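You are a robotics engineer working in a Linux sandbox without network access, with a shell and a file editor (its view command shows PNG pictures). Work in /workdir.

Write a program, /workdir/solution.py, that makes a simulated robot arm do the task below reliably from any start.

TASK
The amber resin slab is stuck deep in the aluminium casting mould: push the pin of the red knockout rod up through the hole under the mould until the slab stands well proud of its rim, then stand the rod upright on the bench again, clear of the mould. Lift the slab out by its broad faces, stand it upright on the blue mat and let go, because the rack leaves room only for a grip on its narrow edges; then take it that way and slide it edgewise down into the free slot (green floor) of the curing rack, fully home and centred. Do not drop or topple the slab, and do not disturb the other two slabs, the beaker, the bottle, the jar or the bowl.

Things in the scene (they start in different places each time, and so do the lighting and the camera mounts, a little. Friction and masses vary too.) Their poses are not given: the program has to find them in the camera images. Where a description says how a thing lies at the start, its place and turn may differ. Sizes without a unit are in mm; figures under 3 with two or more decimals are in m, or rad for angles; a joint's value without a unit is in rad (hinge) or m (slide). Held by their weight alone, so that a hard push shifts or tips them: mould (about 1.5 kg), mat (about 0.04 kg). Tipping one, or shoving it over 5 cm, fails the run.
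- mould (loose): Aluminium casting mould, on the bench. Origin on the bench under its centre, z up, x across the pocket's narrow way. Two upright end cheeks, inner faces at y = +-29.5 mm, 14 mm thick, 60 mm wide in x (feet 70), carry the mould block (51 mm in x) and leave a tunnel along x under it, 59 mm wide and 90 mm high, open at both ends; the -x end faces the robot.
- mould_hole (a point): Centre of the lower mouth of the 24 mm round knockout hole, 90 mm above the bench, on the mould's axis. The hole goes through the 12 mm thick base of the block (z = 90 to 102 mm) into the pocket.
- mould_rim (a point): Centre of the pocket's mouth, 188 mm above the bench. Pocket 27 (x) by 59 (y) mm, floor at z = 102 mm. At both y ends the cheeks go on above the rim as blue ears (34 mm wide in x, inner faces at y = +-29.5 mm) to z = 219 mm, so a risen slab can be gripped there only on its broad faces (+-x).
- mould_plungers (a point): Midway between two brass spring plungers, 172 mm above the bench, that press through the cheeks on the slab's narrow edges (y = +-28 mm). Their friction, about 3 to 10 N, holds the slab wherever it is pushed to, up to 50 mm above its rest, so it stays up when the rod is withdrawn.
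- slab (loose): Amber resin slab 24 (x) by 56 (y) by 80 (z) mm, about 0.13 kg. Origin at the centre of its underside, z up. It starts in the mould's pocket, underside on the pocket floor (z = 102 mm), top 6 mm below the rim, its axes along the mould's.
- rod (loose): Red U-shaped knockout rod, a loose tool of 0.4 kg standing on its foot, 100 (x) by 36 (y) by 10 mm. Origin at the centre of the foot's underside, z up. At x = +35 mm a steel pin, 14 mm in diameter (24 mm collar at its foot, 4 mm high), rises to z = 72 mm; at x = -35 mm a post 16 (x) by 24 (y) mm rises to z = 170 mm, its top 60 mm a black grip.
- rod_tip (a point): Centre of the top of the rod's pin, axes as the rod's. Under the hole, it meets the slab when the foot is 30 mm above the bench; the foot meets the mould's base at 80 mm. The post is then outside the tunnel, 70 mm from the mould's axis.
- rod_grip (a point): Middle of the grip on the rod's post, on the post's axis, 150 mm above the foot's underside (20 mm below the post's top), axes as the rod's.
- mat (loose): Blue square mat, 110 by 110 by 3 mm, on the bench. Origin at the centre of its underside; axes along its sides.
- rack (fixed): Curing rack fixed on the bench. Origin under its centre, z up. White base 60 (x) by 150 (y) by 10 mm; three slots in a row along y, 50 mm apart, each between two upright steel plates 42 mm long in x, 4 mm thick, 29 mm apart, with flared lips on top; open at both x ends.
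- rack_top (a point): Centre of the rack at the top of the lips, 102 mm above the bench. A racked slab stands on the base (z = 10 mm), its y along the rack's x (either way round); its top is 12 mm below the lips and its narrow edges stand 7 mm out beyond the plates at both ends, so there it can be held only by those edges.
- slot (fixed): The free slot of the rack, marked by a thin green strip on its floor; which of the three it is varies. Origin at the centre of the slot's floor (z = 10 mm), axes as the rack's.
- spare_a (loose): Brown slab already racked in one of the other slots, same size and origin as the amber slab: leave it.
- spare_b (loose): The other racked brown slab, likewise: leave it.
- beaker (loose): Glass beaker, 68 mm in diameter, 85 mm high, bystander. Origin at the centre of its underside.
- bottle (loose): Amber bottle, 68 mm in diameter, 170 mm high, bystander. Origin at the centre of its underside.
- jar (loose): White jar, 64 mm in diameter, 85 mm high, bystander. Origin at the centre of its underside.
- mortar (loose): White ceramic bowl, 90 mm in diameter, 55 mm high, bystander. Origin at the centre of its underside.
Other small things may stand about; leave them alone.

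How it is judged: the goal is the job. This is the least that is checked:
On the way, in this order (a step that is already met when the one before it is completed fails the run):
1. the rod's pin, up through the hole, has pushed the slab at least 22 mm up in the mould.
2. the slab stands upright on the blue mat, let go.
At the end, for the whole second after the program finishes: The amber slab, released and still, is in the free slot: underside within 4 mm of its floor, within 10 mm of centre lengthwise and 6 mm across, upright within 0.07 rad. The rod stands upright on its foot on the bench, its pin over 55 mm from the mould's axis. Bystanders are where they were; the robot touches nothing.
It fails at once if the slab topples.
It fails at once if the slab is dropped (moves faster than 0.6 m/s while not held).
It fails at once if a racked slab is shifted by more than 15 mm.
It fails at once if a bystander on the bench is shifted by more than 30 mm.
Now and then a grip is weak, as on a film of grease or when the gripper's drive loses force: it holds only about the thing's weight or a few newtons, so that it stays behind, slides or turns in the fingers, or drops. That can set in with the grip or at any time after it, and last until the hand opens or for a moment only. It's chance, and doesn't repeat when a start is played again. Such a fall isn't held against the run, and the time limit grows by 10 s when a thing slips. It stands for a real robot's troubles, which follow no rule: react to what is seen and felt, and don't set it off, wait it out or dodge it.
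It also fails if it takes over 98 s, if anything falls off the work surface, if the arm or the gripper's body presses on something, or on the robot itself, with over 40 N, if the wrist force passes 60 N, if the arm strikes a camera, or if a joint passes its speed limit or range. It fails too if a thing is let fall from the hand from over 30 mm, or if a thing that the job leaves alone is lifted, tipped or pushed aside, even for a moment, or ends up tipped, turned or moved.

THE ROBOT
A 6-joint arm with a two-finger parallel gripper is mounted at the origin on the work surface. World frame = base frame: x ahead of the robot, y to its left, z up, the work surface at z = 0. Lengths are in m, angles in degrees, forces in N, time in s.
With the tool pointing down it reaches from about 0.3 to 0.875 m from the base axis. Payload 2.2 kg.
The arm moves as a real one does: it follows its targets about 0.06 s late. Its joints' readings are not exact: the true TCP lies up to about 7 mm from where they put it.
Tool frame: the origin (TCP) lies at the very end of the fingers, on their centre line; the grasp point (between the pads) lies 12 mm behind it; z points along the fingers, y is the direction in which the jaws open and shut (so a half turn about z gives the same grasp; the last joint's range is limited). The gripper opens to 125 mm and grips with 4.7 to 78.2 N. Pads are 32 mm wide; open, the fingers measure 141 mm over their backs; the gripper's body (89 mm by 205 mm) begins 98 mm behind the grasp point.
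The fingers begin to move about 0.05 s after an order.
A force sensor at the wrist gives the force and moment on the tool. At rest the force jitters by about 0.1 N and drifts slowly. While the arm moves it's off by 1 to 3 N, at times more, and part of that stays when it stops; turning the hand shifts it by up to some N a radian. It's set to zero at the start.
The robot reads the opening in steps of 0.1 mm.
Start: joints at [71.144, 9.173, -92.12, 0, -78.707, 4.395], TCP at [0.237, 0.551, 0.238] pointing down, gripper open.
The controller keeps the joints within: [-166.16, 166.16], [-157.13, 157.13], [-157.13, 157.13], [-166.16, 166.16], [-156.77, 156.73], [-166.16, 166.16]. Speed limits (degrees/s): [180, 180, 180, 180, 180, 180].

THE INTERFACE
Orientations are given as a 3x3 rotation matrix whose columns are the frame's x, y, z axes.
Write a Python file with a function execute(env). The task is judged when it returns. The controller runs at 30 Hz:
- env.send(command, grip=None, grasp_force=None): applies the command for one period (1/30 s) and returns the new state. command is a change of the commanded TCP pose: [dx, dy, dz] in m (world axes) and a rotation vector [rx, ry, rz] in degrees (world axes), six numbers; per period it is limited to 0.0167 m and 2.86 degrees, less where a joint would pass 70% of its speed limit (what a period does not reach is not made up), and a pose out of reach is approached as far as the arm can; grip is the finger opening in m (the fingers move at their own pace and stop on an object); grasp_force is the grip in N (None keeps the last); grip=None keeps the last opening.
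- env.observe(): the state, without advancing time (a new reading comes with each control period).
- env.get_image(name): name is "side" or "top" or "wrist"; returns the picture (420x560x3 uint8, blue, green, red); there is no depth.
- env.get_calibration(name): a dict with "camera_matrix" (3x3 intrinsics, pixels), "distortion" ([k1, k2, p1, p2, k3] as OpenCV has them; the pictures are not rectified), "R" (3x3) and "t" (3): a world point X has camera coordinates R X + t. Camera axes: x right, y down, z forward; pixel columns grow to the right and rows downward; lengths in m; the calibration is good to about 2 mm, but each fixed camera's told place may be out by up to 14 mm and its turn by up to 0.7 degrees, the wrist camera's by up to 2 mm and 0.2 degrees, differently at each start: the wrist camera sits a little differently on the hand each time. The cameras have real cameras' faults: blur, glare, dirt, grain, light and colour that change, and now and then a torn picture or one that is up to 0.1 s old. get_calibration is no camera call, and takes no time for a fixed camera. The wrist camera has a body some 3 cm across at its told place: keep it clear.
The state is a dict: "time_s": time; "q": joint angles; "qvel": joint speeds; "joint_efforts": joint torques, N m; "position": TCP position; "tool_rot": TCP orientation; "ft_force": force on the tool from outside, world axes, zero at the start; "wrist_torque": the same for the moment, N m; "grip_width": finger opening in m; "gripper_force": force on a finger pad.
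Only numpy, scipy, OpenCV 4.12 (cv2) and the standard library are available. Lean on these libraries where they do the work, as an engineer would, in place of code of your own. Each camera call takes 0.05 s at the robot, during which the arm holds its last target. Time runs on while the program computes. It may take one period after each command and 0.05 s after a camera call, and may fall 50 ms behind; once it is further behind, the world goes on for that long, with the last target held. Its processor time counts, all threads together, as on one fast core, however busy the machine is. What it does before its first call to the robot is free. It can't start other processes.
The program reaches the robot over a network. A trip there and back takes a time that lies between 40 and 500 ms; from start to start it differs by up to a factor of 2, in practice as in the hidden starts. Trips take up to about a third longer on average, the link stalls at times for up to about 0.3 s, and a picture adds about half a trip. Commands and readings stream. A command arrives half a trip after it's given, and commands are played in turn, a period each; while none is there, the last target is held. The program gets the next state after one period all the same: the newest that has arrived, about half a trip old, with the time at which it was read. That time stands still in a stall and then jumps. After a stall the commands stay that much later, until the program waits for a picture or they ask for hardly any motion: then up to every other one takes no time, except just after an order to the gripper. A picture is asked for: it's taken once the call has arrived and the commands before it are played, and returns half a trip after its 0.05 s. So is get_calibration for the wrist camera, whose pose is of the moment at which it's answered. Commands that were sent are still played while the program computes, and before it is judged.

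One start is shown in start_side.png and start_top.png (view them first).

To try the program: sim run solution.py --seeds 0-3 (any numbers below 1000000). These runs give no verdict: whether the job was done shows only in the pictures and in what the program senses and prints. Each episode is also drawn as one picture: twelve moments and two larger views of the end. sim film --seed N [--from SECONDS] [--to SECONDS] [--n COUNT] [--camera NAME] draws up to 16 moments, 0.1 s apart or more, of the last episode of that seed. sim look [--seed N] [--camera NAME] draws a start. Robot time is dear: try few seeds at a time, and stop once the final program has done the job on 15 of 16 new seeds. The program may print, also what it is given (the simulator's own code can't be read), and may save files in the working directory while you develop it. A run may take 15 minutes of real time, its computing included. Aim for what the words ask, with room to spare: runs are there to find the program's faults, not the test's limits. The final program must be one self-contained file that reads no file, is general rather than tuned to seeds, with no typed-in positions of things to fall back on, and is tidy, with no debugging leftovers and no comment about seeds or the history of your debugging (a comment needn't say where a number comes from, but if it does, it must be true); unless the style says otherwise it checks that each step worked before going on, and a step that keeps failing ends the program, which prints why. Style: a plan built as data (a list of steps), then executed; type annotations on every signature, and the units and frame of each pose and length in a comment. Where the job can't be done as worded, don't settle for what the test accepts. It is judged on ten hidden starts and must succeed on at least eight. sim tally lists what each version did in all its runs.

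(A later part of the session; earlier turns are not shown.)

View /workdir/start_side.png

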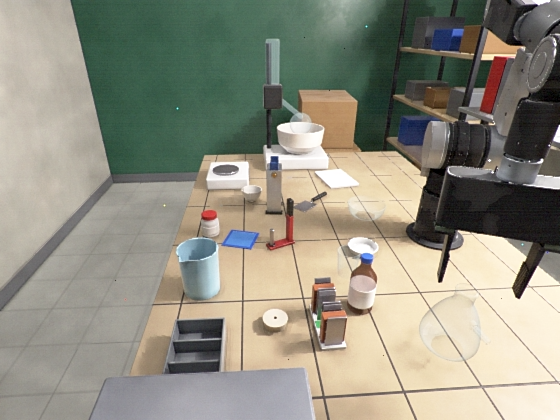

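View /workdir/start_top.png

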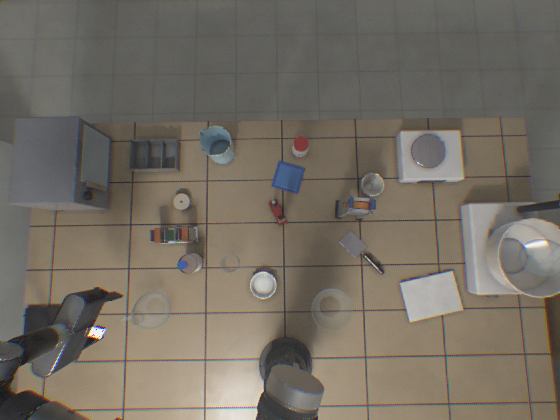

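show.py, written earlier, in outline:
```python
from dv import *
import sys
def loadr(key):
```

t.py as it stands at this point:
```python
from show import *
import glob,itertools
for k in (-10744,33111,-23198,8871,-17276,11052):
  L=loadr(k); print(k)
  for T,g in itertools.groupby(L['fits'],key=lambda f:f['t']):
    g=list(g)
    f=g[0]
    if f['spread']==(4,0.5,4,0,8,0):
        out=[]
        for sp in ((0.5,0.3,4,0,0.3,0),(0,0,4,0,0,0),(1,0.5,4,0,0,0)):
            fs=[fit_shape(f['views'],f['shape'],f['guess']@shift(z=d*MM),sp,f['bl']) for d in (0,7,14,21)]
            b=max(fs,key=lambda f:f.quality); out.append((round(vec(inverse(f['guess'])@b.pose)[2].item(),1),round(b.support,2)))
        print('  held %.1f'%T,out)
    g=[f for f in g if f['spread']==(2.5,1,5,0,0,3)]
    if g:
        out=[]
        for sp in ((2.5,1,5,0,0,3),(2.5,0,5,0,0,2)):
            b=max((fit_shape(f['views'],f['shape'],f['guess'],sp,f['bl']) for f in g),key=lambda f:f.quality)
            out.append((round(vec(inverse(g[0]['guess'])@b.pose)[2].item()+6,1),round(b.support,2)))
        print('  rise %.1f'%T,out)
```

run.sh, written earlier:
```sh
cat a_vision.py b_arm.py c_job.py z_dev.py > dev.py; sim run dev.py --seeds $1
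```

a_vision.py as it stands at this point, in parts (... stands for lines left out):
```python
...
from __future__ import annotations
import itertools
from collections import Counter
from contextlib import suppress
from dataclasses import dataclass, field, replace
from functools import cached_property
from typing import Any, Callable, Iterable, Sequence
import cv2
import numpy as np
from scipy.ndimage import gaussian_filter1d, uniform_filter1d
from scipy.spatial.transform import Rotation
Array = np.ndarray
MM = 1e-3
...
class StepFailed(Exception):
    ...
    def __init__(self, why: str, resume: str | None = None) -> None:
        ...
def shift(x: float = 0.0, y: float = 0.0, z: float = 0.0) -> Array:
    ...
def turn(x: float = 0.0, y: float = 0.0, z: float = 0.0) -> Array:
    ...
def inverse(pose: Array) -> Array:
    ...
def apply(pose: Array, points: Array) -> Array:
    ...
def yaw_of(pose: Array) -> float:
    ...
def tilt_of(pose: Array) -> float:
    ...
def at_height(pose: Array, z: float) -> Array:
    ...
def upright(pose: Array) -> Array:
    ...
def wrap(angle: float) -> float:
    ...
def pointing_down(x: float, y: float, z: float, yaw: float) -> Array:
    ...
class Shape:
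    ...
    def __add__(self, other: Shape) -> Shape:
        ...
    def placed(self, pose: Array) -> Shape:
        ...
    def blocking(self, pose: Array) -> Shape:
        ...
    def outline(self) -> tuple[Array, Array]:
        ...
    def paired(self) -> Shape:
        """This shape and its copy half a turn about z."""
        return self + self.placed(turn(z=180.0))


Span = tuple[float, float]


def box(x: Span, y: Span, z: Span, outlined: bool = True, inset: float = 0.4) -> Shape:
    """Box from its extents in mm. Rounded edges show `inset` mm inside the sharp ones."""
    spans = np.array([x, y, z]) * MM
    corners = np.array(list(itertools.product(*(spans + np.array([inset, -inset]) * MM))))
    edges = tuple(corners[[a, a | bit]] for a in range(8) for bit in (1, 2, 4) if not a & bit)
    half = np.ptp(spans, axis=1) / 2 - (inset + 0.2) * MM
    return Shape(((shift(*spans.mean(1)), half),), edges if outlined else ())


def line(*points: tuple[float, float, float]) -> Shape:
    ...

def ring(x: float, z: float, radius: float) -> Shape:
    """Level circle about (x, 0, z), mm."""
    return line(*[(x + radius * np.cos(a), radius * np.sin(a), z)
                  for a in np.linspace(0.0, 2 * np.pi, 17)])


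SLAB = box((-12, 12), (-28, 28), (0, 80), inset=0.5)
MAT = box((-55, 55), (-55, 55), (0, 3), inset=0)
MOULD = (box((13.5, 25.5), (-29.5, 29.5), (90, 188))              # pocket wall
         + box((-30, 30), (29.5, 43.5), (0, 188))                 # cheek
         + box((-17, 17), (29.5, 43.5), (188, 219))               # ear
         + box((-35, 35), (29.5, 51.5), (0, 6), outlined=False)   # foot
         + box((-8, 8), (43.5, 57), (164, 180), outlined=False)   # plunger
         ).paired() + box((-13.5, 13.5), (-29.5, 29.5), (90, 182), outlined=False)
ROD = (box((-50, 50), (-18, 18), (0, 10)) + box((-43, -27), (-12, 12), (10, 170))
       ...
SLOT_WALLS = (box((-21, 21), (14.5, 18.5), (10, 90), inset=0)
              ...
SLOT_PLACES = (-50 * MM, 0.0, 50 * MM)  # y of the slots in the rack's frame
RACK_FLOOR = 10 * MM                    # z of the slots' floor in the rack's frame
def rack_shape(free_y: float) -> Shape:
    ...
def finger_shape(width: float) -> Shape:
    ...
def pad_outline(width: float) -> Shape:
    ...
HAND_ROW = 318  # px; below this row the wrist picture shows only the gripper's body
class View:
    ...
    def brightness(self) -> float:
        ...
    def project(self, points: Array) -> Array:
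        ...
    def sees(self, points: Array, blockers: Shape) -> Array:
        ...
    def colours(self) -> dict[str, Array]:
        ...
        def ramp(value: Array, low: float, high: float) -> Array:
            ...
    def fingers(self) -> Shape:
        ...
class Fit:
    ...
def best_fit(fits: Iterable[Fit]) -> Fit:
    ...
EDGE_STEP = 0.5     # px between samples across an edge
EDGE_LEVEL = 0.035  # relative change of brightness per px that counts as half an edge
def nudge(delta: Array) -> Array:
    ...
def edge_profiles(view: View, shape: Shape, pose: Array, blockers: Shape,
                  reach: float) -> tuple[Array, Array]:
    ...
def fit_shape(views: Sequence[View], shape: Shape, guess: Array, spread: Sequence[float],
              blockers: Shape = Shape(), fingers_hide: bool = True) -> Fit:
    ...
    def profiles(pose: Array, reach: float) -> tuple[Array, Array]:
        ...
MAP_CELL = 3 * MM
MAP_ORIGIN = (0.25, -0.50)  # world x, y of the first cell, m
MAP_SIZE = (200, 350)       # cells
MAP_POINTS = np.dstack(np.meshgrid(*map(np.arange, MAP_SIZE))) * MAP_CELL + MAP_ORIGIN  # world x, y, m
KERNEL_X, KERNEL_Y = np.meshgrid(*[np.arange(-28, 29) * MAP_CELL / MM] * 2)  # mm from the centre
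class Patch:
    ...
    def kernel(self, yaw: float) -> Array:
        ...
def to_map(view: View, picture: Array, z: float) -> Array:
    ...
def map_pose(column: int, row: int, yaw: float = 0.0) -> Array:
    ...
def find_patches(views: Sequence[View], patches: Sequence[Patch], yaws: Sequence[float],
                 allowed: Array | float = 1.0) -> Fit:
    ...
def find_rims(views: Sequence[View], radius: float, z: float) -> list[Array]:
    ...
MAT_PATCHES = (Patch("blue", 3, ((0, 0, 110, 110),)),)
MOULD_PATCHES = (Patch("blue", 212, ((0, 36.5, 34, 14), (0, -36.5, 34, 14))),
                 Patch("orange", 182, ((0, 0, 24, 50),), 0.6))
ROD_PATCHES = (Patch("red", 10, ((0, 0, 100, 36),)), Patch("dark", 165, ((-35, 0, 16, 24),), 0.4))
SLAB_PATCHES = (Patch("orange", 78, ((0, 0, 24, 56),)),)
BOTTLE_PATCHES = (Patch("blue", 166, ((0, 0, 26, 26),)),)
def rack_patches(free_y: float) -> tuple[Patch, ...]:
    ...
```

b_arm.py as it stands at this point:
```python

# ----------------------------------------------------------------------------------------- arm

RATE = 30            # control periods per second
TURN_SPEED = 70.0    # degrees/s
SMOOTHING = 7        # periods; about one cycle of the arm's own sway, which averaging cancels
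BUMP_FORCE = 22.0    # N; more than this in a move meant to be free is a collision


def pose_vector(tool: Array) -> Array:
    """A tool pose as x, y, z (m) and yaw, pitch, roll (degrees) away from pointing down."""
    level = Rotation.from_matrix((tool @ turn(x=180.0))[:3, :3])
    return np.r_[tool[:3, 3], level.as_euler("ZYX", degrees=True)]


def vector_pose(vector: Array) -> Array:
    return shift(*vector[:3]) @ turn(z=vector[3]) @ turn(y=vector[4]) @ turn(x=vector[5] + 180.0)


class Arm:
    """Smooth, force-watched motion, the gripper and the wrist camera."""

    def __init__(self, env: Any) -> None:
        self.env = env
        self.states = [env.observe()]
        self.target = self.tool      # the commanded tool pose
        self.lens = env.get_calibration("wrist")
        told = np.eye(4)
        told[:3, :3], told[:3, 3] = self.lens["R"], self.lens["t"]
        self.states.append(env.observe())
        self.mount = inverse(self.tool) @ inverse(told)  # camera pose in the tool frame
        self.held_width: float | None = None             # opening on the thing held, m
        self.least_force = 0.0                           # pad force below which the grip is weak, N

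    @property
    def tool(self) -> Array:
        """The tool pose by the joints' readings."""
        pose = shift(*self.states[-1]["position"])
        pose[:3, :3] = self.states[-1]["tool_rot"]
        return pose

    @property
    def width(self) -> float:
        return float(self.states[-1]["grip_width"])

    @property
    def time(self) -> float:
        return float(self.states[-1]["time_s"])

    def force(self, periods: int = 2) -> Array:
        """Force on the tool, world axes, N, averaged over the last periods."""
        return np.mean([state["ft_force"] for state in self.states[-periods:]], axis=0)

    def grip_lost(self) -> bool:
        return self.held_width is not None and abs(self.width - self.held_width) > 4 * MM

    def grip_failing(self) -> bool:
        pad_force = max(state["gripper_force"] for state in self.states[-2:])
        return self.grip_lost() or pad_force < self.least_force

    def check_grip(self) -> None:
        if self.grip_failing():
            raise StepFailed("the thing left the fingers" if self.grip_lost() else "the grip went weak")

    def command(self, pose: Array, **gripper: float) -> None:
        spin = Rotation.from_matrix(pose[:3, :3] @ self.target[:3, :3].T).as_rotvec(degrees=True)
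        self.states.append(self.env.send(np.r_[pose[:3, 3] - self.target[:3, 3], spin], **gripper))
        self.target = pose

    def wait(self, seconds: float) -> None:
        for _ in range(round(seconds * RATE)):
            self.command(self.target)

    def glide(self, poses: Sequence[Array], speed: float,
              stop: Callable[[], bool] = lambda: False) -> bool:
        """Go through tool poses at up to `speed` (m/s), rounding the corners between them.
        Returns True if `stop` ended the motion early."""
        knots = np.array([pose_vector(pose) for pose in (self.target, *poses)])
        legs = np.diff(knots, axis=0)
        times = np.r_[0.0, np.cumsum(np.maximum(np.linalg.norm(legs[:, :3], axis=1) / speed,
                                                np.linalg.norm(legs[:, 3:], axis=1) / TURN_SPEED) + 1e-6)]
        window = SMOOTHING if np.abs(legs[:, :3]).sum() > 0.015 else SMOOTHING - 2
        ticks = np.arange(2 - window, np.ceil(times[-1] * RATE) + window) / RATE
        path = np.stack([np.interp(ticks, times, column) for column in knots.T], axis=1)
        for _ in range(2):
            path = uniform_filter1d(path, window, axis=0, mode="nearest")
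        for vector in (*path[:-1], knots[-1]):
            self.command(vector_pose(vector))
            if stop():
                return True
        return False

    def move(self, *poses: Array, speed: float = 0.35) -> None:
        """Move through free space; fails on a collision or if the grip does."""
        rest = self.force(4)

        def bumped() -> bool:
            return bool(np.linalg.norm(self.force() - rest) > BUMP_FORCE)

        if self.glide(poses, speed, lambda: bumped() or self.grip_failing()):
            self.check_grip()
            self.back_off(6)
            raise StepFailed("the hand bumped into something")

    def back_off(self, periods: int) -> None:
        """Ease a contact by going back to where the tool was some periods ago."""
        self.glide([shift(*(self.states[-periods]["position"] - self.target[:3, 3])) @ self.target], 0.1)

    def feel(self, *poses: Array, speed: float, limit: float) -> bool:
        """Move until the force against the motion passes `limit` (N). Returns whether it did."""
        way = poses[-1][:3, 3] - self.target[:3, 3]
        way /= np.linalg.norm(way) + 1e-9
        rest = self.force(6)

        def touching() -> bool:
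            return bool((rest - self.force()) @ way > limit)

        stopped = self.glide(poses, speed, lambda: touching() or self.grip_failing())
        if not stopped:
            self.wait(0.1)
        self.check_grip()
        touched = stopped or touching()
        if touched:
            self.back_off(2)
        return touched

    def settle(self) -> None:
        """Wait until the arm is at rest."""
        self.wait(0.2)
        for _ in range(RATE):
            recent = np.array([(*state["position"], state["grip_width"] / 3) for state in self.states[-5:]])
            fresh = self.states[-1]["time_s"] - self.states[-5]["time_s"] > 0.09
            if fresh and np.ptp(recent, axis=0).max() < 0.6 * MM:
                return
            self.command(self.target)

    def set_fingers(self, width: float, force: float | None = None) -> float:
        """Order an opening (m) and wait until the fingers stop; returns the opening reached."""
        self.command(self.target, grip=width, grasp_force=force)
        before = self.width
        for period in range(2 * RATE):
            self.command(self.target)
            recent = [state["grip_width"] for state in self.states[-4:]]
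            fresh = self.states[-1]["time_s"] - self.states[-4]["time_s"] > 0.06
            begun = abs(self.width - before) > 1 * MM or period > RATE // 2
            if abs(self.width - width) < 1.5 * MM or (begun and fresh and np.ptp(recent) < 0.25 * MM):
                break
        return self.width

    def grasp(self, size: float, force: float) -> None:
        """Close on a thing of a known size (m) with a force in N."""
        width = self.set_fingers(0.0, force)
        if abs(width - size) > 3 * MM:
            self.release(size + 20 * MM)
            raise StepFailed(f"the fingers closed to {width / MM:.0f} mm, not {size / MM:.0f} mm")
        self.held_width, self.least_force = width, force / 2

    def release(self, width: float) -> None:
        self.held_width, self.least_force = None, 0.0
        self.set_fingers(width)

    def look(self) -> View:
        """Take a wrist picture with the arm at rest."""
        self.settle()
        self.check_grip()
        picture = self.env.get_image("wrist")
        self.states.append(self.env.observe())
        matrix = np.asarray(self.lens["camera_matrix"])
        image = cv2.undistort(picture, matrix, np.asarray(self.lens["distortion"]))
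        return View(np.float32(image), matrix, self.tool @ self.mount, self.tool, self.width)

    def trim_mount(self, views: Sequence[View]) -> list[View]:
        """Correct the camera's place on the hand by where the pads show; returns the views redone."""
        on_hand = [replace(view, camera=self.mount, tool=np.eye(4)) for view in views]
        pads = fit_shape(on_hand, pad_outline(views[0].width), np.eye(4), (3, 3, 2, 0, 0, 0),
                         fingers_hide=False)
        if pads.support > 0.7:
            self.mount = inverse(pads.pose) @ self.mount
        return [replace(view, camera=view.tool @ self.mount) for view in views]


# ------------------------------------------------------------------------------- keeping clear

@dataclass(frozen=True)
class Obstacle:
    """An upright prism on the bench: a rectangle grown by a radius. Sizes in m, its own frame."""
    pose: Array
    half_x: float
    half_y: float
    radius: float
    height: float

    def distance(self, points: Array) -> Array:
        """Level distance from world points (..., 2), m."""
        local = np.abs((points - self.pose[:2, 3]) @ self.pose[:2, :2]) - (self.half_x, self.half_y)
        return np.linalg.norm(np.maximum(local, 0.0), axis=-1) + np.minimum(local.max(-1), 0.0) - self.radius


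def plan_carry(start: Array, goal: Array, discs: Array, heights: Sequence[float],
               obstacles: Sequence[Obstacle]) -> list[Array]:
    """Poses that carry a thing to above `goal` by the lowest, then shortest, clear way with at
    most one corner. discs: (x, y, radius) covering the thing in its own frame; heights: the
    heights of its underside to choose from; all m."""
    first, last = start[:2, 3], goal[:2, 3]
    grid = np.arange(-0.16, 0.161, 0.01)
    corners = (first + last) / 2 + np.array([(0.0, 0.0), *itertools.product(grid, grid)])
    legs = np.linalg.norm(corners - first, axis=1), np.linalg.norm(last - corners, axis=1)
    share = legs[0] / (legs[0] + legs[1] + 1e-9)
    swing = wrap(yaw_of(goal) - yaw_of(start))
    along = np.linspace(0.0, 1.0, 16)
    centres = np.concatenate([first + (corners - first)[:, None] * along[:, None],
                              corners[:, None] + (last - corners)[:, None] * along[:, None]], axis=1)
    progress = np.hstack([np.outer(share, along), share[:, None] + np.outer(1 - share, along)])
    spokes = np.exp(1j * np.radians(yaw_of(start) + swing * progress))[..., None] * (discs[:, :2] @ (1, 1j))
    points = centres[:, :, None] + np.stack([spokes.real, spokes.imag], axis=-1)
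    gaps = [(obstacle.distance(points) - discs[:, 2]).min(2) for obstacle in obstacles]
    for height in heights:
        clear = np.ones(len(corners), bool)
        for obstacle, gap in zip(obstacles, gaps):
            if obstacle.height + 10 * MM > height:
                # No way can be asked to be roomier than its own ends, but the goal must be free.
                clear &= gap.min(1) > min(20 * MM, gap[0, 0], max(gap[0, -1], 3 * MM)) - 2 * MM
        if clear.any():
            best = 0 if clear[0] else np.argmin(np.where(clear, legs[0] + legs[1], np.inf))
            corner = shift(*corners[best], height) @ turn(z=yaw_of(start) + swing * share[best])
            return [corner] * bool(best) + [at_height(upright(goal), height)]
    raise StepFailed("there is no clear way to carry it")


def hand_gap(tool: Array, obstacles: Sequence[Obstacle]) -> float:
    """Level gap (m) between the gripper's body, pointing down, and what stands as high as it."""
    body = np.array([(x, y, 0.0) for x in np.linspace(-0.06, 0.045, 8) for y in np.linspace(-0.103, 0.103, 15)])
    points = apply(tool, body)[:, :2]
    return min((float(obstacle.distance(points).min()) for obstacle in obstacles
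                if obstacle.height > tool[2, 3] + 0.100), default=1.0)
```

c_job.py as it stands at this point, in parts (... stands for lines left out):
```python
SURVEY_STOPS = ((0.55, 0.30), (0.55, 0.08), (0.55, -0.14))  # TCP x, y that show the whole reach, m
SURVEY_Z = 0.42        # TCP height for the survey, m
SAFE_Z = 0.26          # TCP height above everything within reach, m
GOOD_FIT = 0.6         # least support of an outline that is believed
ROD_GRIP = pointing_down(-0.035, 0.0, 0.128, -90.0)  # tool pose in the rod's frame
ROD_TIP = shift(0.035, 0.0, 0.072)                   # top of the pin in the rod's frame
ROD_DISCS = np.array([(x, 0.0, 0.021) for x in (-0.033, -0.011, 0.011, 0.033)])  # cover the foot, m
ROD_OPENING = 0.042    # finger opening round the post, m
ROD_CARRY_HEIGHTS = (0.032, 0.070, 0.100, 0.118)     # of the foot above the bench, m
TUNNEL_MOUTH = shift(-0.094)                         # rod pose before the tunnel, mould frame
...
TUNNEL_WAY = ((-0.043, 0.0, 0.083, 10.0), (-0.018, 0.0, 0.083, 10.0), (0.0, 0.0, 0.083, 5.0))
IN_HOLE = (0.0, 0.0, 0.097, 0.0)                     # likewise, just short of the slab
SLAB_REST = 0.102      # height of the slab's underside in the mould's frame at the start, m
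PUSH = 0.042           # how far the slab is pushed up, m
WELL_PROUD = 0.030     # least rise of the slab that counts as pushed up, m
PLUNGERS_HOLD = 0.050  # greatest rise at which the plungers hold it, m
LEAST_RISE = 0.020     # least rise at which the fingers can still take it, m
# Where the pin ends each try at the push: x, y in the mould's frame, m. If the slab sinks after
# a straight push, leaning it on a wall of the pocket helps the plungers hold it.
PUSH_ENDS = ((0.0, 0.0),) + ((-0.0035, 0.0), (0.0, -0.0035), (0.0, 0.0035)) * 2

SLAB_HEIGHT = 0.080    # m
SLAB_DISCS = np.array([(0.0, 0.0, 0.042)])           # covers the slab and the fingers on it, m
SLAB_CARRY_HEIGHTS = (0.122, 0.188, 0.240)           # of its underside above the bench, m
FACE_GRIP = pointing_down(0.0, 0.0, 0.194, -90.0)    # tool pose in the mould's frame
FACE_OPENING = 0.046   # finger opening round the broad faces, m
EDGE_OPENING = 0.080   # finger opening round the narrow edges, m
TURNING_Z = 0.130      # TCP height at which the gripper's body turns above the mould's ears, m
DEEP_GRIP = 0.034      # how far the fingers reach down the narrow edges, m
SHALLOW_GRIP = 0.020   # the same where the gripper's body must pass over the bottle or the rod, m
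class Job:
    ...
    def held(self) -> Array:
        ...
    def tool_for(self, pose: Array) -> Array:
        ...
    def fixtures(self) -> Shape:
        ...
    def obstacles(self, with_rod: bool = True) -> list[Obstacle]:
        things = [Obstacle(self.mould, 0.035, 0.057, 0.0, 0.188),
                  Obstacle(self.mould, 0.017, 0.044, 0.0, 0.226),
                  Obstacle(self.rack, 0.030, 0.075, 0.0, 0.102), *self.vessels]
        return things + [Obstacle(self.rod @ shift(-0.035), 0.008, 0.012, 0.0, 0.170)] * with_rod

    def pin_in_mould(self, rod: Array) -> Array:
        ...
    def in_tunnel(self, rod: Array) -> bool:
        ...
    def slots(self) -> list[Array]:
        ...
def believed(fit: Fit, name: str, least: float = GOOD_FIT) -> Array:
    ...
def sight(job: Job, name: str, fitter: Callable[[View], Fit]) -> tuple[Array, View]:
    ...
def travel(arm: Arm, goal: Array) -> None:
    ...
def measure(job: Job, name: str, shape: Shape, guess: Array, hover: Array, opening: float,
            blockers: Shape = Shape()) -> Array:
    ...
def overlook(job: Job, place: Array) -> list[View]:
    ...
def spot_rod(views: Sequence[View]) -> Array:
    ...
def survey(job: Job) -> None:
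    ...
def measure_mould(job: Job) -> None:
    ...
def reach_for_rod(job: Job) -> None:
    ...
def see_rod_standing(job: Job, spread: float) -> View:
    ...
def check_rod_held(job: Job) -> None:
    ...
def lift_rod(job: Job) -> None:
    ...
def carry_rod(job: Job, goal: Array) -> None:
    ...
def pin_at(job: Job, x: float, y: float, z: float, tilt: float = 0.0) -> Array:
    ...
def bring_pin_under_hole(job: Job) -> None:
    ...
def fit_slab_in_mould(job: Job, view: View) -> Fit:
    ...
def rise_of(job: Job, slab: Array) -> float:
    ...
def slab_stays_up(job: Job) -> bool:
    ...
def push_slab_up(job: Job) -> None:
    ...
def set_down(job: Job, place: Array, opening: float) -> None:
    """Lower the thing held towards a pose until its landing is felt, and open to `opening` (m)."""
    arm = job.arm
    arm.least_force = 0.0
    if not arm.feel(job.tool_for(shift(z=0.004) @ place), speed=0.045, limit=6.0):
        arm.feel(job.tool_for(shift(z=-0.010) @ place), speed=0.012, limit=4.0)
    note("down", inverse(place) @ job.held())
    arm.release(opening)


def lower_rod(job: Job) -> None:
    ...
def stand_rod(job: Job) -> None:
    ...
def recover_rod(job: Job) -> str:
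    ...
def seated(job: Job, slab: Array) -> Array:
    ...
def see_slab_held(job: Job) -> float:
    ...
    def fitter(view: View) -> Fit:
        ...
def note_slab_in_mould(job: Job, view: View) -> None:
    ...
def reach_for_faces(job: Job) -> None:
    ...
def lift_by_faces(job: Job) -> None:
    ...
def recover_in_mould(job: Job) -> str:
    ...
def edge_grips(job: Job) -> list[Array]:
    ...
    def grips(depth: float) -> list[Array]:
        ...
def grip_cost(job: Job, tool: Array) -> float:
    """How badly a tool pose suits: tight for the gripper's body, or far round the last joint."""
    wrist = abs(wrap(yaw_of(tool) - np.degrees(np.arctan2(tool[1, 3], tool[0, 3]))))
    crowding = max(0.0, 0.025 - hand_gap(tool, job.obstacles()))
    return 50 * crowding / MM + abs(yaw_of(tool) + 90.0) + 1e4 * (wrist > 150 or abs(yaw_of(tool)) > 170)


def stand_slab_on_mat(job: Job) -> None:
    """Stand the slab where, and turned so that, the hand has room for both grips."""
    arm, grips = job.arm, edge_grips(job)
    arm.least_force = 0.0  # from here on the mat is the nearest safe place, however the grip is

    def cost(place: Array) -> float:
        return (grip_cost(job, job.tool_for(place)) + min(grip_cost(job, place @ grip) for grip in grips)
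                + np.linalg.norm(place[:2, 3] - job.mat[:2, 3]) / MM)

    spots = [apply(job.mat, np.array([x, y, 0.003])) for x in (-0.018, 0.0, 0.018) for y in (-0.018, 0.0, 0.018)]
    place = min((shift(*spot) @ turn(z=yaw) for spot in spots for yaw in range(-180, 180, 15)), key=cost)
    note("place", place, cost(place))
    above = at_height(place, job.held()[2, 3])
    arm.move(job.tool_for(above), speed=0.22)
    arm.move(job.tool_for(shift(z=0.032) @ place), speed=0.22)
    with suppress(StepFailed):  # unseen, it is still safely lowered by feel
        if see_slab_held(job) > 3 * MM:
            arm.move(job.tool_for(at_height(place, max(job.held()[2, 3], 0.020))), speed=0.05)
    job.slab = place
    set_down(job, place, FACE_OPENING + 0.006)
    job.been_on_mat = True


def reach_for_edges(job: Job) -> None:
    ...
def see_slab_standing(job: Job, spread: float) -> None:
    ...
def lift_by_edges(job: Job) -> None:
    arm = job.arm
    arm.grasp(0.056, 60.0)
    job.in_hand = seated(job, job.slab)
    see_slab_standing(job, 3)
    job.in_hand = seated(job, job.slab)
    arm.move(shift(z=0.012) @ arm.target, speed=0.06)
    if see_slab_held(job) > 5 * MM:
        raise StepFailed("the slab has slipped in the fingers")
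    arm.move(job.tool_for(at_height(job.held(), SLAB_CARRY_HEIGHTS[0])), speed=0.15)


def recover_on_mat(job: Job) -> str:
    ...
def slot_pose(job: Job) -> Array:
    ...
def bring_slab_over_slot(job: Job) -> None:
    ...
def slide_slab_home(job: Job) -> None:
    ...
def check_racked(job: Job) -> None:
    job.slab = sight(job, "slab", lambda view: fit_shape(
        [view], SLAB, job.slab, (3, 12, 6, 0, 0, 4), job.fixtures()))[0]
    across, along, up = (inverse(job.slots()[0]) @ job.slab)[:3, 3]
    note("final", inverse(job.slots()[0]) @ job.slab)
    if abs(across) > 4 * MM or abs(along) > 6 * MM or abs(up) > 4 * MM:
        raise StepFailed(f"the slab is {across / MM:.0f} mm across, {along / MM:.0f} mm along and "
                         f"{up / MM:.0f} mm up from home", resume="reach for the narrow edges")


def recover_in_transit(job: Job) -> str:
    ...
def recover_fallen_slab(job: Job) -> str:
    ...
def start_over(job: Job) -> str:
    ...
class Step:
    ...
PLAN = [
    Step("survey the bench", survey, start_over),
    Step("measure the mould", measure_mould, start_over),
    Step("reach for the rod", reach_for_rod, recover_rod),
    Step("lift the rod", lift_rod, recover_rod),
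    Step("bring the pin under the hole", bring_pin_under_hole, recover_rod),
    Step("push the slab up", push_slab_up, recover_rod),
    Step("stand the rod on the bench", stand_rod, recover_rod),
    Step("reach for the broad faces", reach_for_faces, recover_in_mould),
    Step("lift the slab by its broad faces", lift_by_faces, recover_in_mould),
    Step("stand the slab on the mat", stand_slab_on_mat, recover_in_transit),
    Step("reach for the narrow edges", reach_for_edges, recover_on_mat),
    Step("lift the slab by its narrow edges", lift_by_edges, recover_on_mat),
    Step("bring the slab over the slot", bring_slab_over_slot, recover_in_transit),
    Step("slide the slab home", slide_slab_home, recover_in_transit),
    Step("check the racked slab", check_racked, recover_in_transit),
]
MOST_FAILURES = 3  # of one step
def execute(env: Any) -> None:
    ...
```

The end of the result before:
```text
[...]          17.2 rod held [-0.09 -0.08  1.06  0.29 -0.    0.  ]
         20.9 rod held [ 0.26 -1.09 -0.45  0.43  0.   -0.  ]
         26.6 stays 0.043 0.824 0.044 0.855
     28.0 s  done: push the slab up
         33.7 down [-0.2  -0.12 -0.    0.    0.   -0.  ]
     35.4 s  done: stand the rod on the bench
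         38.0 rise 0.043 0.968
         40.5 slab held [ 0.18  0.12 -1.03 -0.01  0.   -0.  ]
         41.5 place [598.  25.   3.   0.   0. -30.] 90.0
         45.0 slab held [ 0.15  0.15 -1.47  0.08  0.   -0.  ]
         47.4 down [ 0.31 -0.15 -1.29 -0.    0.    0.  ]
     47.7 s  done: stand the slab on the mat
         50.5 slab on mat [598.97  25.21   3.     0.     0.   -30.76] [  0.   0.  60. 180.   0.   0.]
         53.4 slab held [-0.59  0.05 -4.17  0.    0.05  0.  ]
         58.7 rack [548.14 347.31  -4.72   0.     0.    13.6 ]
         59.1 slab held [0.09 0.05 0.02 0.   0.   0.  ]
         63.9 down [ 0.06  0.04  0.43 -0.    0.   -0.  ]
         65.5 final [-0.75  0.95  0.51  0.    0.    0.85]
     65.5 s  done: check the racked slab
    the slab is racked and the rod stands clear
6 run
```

```bash
cd /workdir; cat > t.py <<'E'
from show import *
import itertools
def mould(i): return (box((13.5, 25.5), (-29.5, 29.5), (90, 188),inset=i)+ box((-30, 30), (29.5, 43.5), (0, 188),inset=i)+ box((-17, 17), (29.5, 43.5), (188, 219),inset=i)+ box((-35, 35), (29.5, 51.5), (0, 6), outlined=False)+ box((-8, 8), (43.5, 57), (164, 180), outlined=False)).paired() + box((-13.5, 13.5), (-29.5, 29.5), (90, 182), outlined=False)
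def rod(i): return (box((-50, 50), (-18, 18), (0, 10),inset=i) + box((-43, -27), (-12, 12), (10, 170),inset=i)+ box((29, 41), (-6, 6), (10, 71), outlined=False) + ring(35, 72, 7) + ring(35, 14, 12))
def slab(i): return box((-12, 12), (-28, 28), (0, 80), inset=i)
out=[]
for k in (-10744,30091,11487,31104,-1503,23129,33111,-23198,8871,-17276,11580,40705,-3940,23292,18071,-10355):
  L=loadr(k); row=[]
  two=[f for f in L['fits'] if len(f['views'])==2]
  for f,mk_ in ((two[0],mould),(two[1],rod)):
    for i in (0,0.4,0.8):
        r=fit_shape(f['views'],mk_(i),at_height(f['pose'],-0.001),(2,2,5,0,0,2),f['bl']); row+=[r.pose[2,3]*1e3]
  rk=[f for f in two if len(f['shape'].solids)>12]; row.append(rk[0]['pose'][2,3]*1e3 if rk else np.nan)
  f=[f for f in L['fits'] if f['spread'][:3]==(3,3,0) and len(f['shape'].solids)==1][0]
  for i in (0.2,0.5,0.8,1.1):
        r=fit_shape(f['views'],slab(i),at_height(f['pose'],0.002),(2,2,5,0,0,2),f['bl']); row+=[r.pose[2,3]*1e3-3]
  out.append(row);print(k,np.array(row))
print(np.nanmean(out,0));print(np.nanstd(out,0))
E
python3 t.py
```

```text
-10744 [-5.   -3.29 -1.13 -5.68 -4.1  -1.76 -1.92 -0.77 -3.92 -1.8  -0.4 ]
30091 [-3.84 -2.11 -0.24 -3.94 -2.97 -2.57 -3.43 -1.67 -1.6  -0.75  0.4 ]
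11487 [-4.31 -2.31 -1.98 -3.75 -2.85 -1.92 -0.09 -0.19 -3.13 -0.54  1.87]
31104 [-4.97 -3.38 -1.45 -3.44 -1.96 -1.64  0.33 -0.97 -3.43 -1.02  1.19]
-1503 [-4.86 -3.23 -1.16 -2.39 -1.85 -0.   -2.65 -1.28 -1.89 -0.79  0.67]
23129 [-4.66 -3.25 -3.12 -4.2  -2.72 -1.1  -4.72 -5.27 -2.43 -1.45  0.82]
33111 [-5.55 -4.28 -1.68 -2.62 -1.63 -1.22 -2.76 -4.32 -1.81 -0.26  1.71]
-23198 [-5.52 -3.86 -1.04 -4.62 -2.87 -1.13 -2.43 -6.45 -4.17 -1.99  0.42]
8871 [-4.7  -2.82 -1.44 -4.77 -3.46 -1.95 -2.42 -4.4  -4.74 -2.34  0.15]
-17276 [-4.71 -3.05 -1.05 -3.79 -2.68 -0.7  -1.96 -6.6  -4.53 -1.19  0.93]
11580 [-3.71 -1.63 -0.22 -1.36  0.13  0.09   nan -4.85 -3.52 -1.32 -0.49]
40705 [-3.32 -2.98 -2.79 -2.41 -2.81 -2.16 -2.23 -5.05 -2.68 -0.25  1.63]
-3940 [-5.86 -4.24 -2.03 -1.35 -2.26 -0.56 -3.69 -5.48 -3.42 -1.14  0.65]
23292 [-4.98 -2.9  -0.84 -0.73 -1.15 -1.7  -2.08 -6.51 -4.13 -2.51 -0.76]
18071 [-5.19 -4.42 -3.59 -0.86 -1.84 -2.35 -2.94 -6.15 -3.81 -1.41 -0.18]
-10355 [-4.99 -3.39 -1.6  -0.46 -1.07 -1.11 -1.54 -4.01 -2.57 -1.09 -1.42]
[-4.76 -3.2  -1.59 -2.9  -2.26 -1.36 -2.3  -4.   -3.24 -1.24  0.45]
[0.66 0.75 0.92 1.56 1.   0.76 1.23 2.19 0.95 0.65 0.9 ]
```

```bash
cd /workdir; python3 - <<'E'
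def sub(s,a,b):
    assert s.count(a)==1,(s.count(a),a); return s.replace(a,b)
def between(s,a,b,new):
    i=s.index(a); j=s.index(b,i); return s[:i]+new+s[j:]
s=open('a_vision.py').read()
s=sub(s,"inset: float = 0.4","inset: float = 0.8");s=sub(s,"(0, 80), inset=0.5)","(0, 80), inset=0.9)")
s=sub(s,"MAT = box((-55, 55), (-55, 55), (0, 3), inset=0)\n","")
open('a_vision.py','w').write(s)
s=open('b_arm.py').read()
s=between(s,'def hand_gap','    return min((float','''# Points all over the underside of the gripper's body, tool frame, m.
HAND_BODY = np.array(list(itertools.product(np.linspace(-0.065, 0.045, 9), np.linspace(-0.103, 0.103, 16), [-0.110])))


def hand_gap(tool: Array, obstacles: Sequence[Obstacle]) -> float:
    """Level gap (m) between the gripper's body, pointing down, and what stands as high as it."""
    points = apply(tool, HAND_BODY)
''')
s=sub(s,"obstacle.distance(points).min()) for obstacle in obstacles\n                if obstacle.height > tool[2, 3] + 0.100)","obstacle.distance(points[:, :2]).min()) for obstacle in obstacles\n                if obstacle.height > points[0, 2] - 8 * MM)")
open('b_arm.py','w').write(s)
s=open('c_job.py').read()
s=sub(s,'''        things = [Obstacle(self.mould, 0.035, 0.057, 0.0, 0.188),
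                  Obstacle(self.mould, 0.017, 0.044, 0.0, 0.226),
''','''        things = [Obstacle(self.mould, 0.035, 0.052, 0.0, 0.030),   # feet
                  Obstacle(self.mould, 0.030, 0.044, 0.0, 0.188),   # cheeks
                  Obstacle(self.mould, 0.008, 0.057, 0.0, 0.180),   # plungers
                  Obstacle(self.mould, 0.017, 0.044, 0.0, 0.226),   # ears and risen slab
''')
s=sub(s,"return 50 * crowding / MM +","return 4 * (crowding / MM) ** 2 +")
s=between(s,'def stand_slab_on_mat','    above = at_height(place','''def choose_place(job: Job) -> Array:
    """A pose for the slab on the mat in which the hand has room for both grips."""
    grips, now = edge_grips(job), inverse(job.in_hand)
    offsets = [0j, *(0.025 * np.exp(1j * np.radians(np.arange(0, 360, 30))))]  # from the mat's centre, m

    def cost(place: Array) -> float:
        return (grip_cost(job, place @ now) + min(grip_cost(job, place @ grip) for grip in grips)
                + np.linalg.norm(place[:2, 3] - job.mat[:2, 3]) / MM)

    heading = yaw_of(now)
    return min((shift(*job.mat[:2, 3], MAT_TOP) @ shift(offset.real, offset.imag) @ turn(z=yaw - heading)
                for offset in offsets for yaw in range(-150, 31, 15)), key=cost)


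def stand_slab_on_mat(job: Job) -> None:
    arm, place = job.arm, choose_place(job)
    arm.least_force = 0.0  # from here on the mat is the nearest safe place, however the grip is
    note("place", place, hand_gap(job.tool_for(place), job.obstacles()), [round(hand_gap(place @ g, job.obstacles()),3) for g in edge_grips(job)])
''')
s=sub(s,"SLAB_HEIGHT = 0.080 ","MAT_TOP = 0.003        # m\nSLAB_HEIGHT = 0.080 ")
s=sub(s,"    job.slab = place\n    set_down","    job.slab = place\n    set_down")
s=sub(s,"shift(z=-0.010) @ place), speed=0.012","shift(z=-0.014) @ place), speed=0.012")
s=sub(s,"or abs(up) > 4 * MM","or up > 3.5 * MM")
s=sub(s,"    if see_slab_held(job) > 5 * MM:","    if see_slab_held(job) > 5 * MM:")
open('c_job.py','w').write(s)
E
sed -i 's/-e "rod in hand"/-e "rod in hand" -e "done: [pcs]" -e " survey "/' run.sh; bash run.sh 16-19,21-24
```

```text
seed 16: ran (67.63 s, 1.12 s of it while the program computed)
  peaks (forces smoothed over 0.04 s; joint_speed as a share of its limit): {'wrist_N': 13.72, 'joint_speed': 0.46}
  printed:
    KEY 31440
         16.7 rod held [ 0.14 -0.03 -0.7   0.24 -0.   -0.  ]
         20.5 rod held [ 0.14 -0.06 -0.73  0.25 -0.   -0.  ]
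         26.3 stays 0.043 0.958 0.045 0.889
         33.8 down [ 0.19 -0.28  0.   -0.    0.   -0.  ]
         37.7 rise 0.043 0.967
         40.3 slab held [-0.27 -0.28 -0.18  0.    0.    0.  ]
         41.4 place [596.  28.   3.   0.   0.  75.] 0.007 [0.03, 0.011]
         45.1 slab held [-0.05 -0.55 -1.34 -0.01 -0.   -0.  ]
         47.4 down [-0.15 -0.   -1.11  0.    0.    0.  ]
         50.6 slab on mat [596.7   29.53   3.     0.     0.    75.1 ] [  0.   0.  46. 180.   0.   0.]
         53.5 slab held [-0.29  0.31 -0.45  0.   -0.06  0.  ]
         59.2 rack [586.35 318.53  -0.96   0.     0.    -5.51]
         59.6 slab held [-0.01 -0.01  0.25 -0.   -0.02 -0.  ]
         64.4 down [ 0.04  0.11  0.98 -0.   -0.    0.  ]
         66.2 final [-1.09  1.25  1.35  0.    0.   -0.24]
    the slab is racked and the rod stands clear
seed 17: ran (64.9 s, 1.27 s of it while the program computed)
  peaks (forces smoothed over 0.04 s; joint_speed as a share of its limit): {'wrist_N': 13.87, 'joint_speed': 0.39}
  printed:
    KEY 31080
         16.2 rod held [-0.04  0.05 -0.68  0.08 -0.   -0.  ]
         20.0 rod held [ 0.08 -0.13 -0.29  0.07 -0.   -0.  ]
         25.7 stays 0.043 0.817 0.044 0.783
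         33.1 down [-0.22 -0.33  0.3   0.   -0.   -0.  ]
         36.8 rise 0.042 0.882
         39.1 slab held [-0.12 -0.2  -0.36  0.01  0.    0.  ]
         40.2 place [628. 124.   3.   0.   0. -45.] 0.115 [0.058, 0.057]
         44.4 slab held [-0.13 -0.3  -0.25 -0.01 -0.    0.  ]
         46.7 down [ 0.2  -0.03 -0.28 -0.    0.    0.  ]
         49.9 slab on mat [629.59 124.26   3.     0.     0.   -45.2 ] [  0.   0.  60. 180.   0.   0.]
         52.6 slab held [-0.02  0.23 -0.06 -0.    0.01  0.  ]
         56.9 rack [518.74 270.04  -1.     0.     0.    -8.05]
         57.2 slab held [-0.13 -0.18 -0.51  0.   -0.03 -0.  ]
         61.9 down [-0.01  0.16  1.14 -0.   -0.    0.  ]
         63.5 final [-0.63 -0.26  0.5   0.    0.   -0.5 ]
    the slab is racked and the rod stands clear
seed 18: ran (64.93 s, 1.12 s of it while the program computed)
  peaks (forces smoothed over 0.04 s; joint_speed as a share of its limit): {'wrist_N': 11.55, 'joint_speed': 0.39}
  printed:
    KEY 20004
         16.3 rod held [-0.17 -1.4   1.58  0.59 -0.    0.  ]
         20.2 rod held [ 0.02 -0.07 -0.52  0.36  0.    0.  ]
         25.8 stays 0.048 0.925 0.047 0.897
         33.3 down [ 0.09 -0.31 -0.    0.    0.   -0.  ]
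         37.0 rise 0.044 0.971
         39.4 slab held [-0.08 -0.08  0.1  -0.    0.    0.  ]
         40.4 place [676.  10.   3.   0.   0. -30.] 0.023 [0.06, 0.08]
         43.8 slab held [-0.23 -0.49  0.02 -0.03 -0.    0.  ]
         46.0 down [ 0.2  -0.06 -0.77 -0.    0.    0.  ]
         49.1 slab on mat [677.33  10.29   3.     0.     0.   -30.03] [  0.   0.  60. 180.   0.   0.]
         51.9 slab held [-0.07  0.28 -0.31  0.   -0.08  0.  ]
         57.0 rack [568.42 336.21  -1.45   0.     0.     4.82]
         57.4 slab held [-0.14  0.27 -0.96 -0.    0.06 -0.  ]
         62.0 down [-0.04  0.14  1.55 -0.    0.   -0.  ]
         63.5 final [-1.06  1.4   0.06  0.    0.   -0.91]
    the slab is racked and the rod stands clear
seed 19: ran (63.68 s, 1.14 s of it while the program computed)
  peaks (forces smoothed over 0.04 s; joint_speed as a share of its limit): {'wrist_N': 12.83, 'joint_speed': 0.41}
  printed:
    KEY 9510
         16.2 rod held [-0.23  0.95 -3.88  0.24  0.    0.  ]
         19.7 rod held [-0.12  0.41 -1.35 -0.05 -0.   -0.  ]
         25.4 stays 0.045 0.771 0.043 0.871
         32.6 down [ 0.07 -0.26 -0.    0.   -0.   -0.  ]
         36.6 rise 0.042 0.988
         38.9 slab held [-0.    0.11 -0.6  -0.01 -0.   -0.  ]
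         40.0 place [673.  19.   3.   0.   0. -30.] 0.087 [0.029, 0.029]
         43.0 slab held [-0.07 -0.22 -0.67 -0.02 -0.    0.  ]
         45.3 down [-0.05 -0.18 -0.43 -0.    0.    0.  ]
         48.4 slab on mat [675.19  18.94   3.     0.     0.   -30.05] [  0.   0.  46. 180.   0.   0.]
         51.3 slab held [-0.18  0.16 -0.41 -0.   -0.02 -0.  ]
         55.6 rack [617.51 181.92  -1.88   0.     0.    12.94]
         56.0 slab held [ 0.11  0.2  -0.19  0.    0.03  0.  ]
         60.5 down [ 0.12  0.02  2.54 -0.    0.   -0.  ]
         62.3 final [-0.99  1.46  0.84  0.    0.   -0.19]
    the slab is racked and the rod stands clear
seed 21: ran (65.35 s, 1.05 s of it while the program computed)
  peaks (forces smoothed over 0.04 s; joint_speed as a share of its limit): {'wrist_N': 16.95, 'joint_speed': 0.44}
  printed:
    KEY 17256
         15.8 rod held [ 0.07  0.04 -2.41  0.33 -0.    0.  ]
         17.9 rod held [ 0.22 -2.32 -4.35  0.78  0.   -0.  ]
         23.6 stays 0.031 0.892 0.032 0.877
     25.2 s  failed: push the slab up: the rod met the bench early, so it has slipped
         26.0 down [ 5.95 -0.47 14.09  0.    1.42  0.  ]
         29.4 rod held [-0.11  0.16 -0.85  0.1  -0.   -0.  ]
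         33.8 down [-0.32 -0.27  0.22  0.    0.   -0.  ]
         37.3 rise 0.032 0.969
         39.7 slab held [-0.2  -0.27 -0.59  0.01 -0.    0.  ]
         40.9 place [706.  76.   3.   0.   0. -45.] 0.098 [0.041, 0.041]
         44.1 slab held [-0.12 -0.28 -0.73 -0.01 -0.    0.  ]
         46.3 down [ 0.13 -0.08 -0.52 -0.    0.    0.  ]
         49.5 slab on mat [707.6   75.16   3.     0.     0.   -45.05] [  0.   0.  46. 180.   0.   0.]
         52.5 slab held [-0.07  0.22 -0.39 -0.   -0.03 -0.  ]
         57.1 rack [505.78 178.14  -1.45   0.     0.    -3.94]
         57.5 slab held [ 0.05  0.38 -0.3   0.   -0.02 -0.  ]
         62.2 down [ 0.07  0.17  2.25 -0.   -0.    0.  ]
         64.0 final [-1.19  0.32  0.88  0.    0.   -0.37]
    the slab is racked and the rod stands clear
seed 22: ran (62.33 s, 0.97 s of it while the program computed)
  peaks (forces smoothed over 0.04 s; joint_speed as a share of its limit): {'wrist_N': 11.72, 'joint_speed': 0.43}
  printed:
    KEY 31287
         15.5 rod held [-0.3   0.7  -1.11 -0.26 -0.   -0.  ]
         19.2 rod held [-0.47  0.75  0.06 -0.36 -0.   -0.  ]
         24.8 stays 0.047 0.954 0.046 0.943
         32.3 down [ 0.32 -0.28 -0.01 -0.   -0.    0.  ]
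         35.9 rise 0.047 0.968
         38.2 slab held [-0.29  0.21 -2.83 -0.01 -0.   -0.  ]
         39.2 place [637.  49.   3.   0.   0. -45.] 0.064 [0.03, 0.016]
         42.3 slab held [ 0.11  0.09 -1.66 -0.01 -0.   -0.  ]
         44.3 down [ 0.13 -0.28  1.63 -0.    0.    0.  ]
         47.4 slab on mat [639.84  48.76   3.     0.     0.   -45.  ] [  0.   0.  60. 180.   0.   0.]
         50.1 slab held [-0.13  0.32 -0.11  0.    0.04 -0.  ]
         54.5 rack [566.77 241.75  -1.26   0.     0.    13.24]
         54.8 slab held [-0.7  -0.27 -1.91  0.   -0.03 -0.  ]
         59.4 down [ 0.17  0.08  1.38 -0.    0.   -0.  ]
         61.0 final [-0.5  -0.22  0.37  0.    0.    0.6 ]
    the slab is racked and the rod stands clear
seed 23: ran (59.14 s, 1.08 s of it while the program computed)
  peaks (forces smoothed over 0.04 s; joint_speed as a share of its limit): {'wrist_N': 26.91, 'joint_speed': 0.45}
  printed:
    KEY -2895
         15.4 rod held [ 0.1  -0.23  1.04  0.24 -0.   -0.  ]
         17.4 rod held [ 0.49  0.44 -1.38 -0.02  0.   -0.  ]
         23.0 stays 0.043 0.857 0.041 0.809
         28.8 down [ 0.35 -0.37 -0.02  0.    0.    0.  ]
         32.1 rise 0.043 0.804
         34.4 slab held [-0.08 -0.18 -1.21  0.    0.    0.  ]
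         35.5 place [520. 118.   3.   0.   0. -45.] 0.035 [0.045, 0.045]
         38.5 slab held [-0.08 -0.32 -1.02 -0.   -0.   -0.  ]
         40.9 down [ 0.13 -0.24  1.   -0.    0.    0.  ]
         44.2 slab on mat [521.74 118.4    3.     0.     0.   -45.44] [  0.   0.  46. 180.   0.   0.]
         46.8 slab held [-0.15  0.19 -0.62  0.   -0.    0.  ]
         51.1 rack [645.98 210.96  -1.67   0.     0.     7.7 ]
         51.4 slab held [-0.16  0.16 -0.54  0.    0.02  0.  ]
         56.2 down [ 0.18  0.09  1.17 -0.   -0.    0.  ]
         57.8 final [0.15 0.7  1.49 0.   0.   0.43]
    the slab is racked and the rod stands clear
seed 24: ran (71.55 s, 1.23 s of it while the program computed)
  peaks (forces smoothed over 0.04 s; joint_speed as a share of its limit): {'wrist_N': 13.31, 'joint_speed': 0.46}
  printed:
    KEY 30824
     15.0 s  failed: lift the rod: the grip went weak
         16.7 down [ 0.18 -0.14  4.43  0.    0.   -0.  ]
         19.6 rod held [ 0.06  0.59 -2.07  0.26 -0.    0.  ]
         25.0 rod held [ 0.22  0.43 -1.04  0.36 -0.    0.  ]
         30.6 stays 0.049 0.859 0.049 0.831
         40.2 down [ 0.24 -0.19  0.    0.    0.    0.  ]
         44.0 rise 0.044 0.911
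         46.4 slab held [-0.04  1.25  0.18  1.62  0.   -0.  ]
         47.5 place [628.5  -28.35   3.     0.     0.    -0.  ] 0.027 [0.028, 0.048]
         50.8 slab held [-0.16 -0.44 -0.62 -0.02 -0.   -0.  ]
         53.0 down [ 0.14 -0.41  0.03  0.    0.    0.  ]
         56.1 slab on mat [630.22 -27.51   3.     0.     0.     0.55] [  0.   0.  46. 180.   0.   0.]
         59.0 slab held [-0.1   0.21 -0.59 -0.   -0.13 -0.  ]
         63.6 rack [593.85 206.03  -1.27   0.     0.    -8.22]
         64.0 slab held [-0.57 -0.15 -2.68  0.   -0.03 -0.  ]
         68.5 down [ 0.19 -0.14  1.47 -0.   -0.    0.  ]
         70.2 final [-0.31  1.72  1.54  0.    0.   -0.37]
    the slab is racked and the rod stands clear
8 run
```

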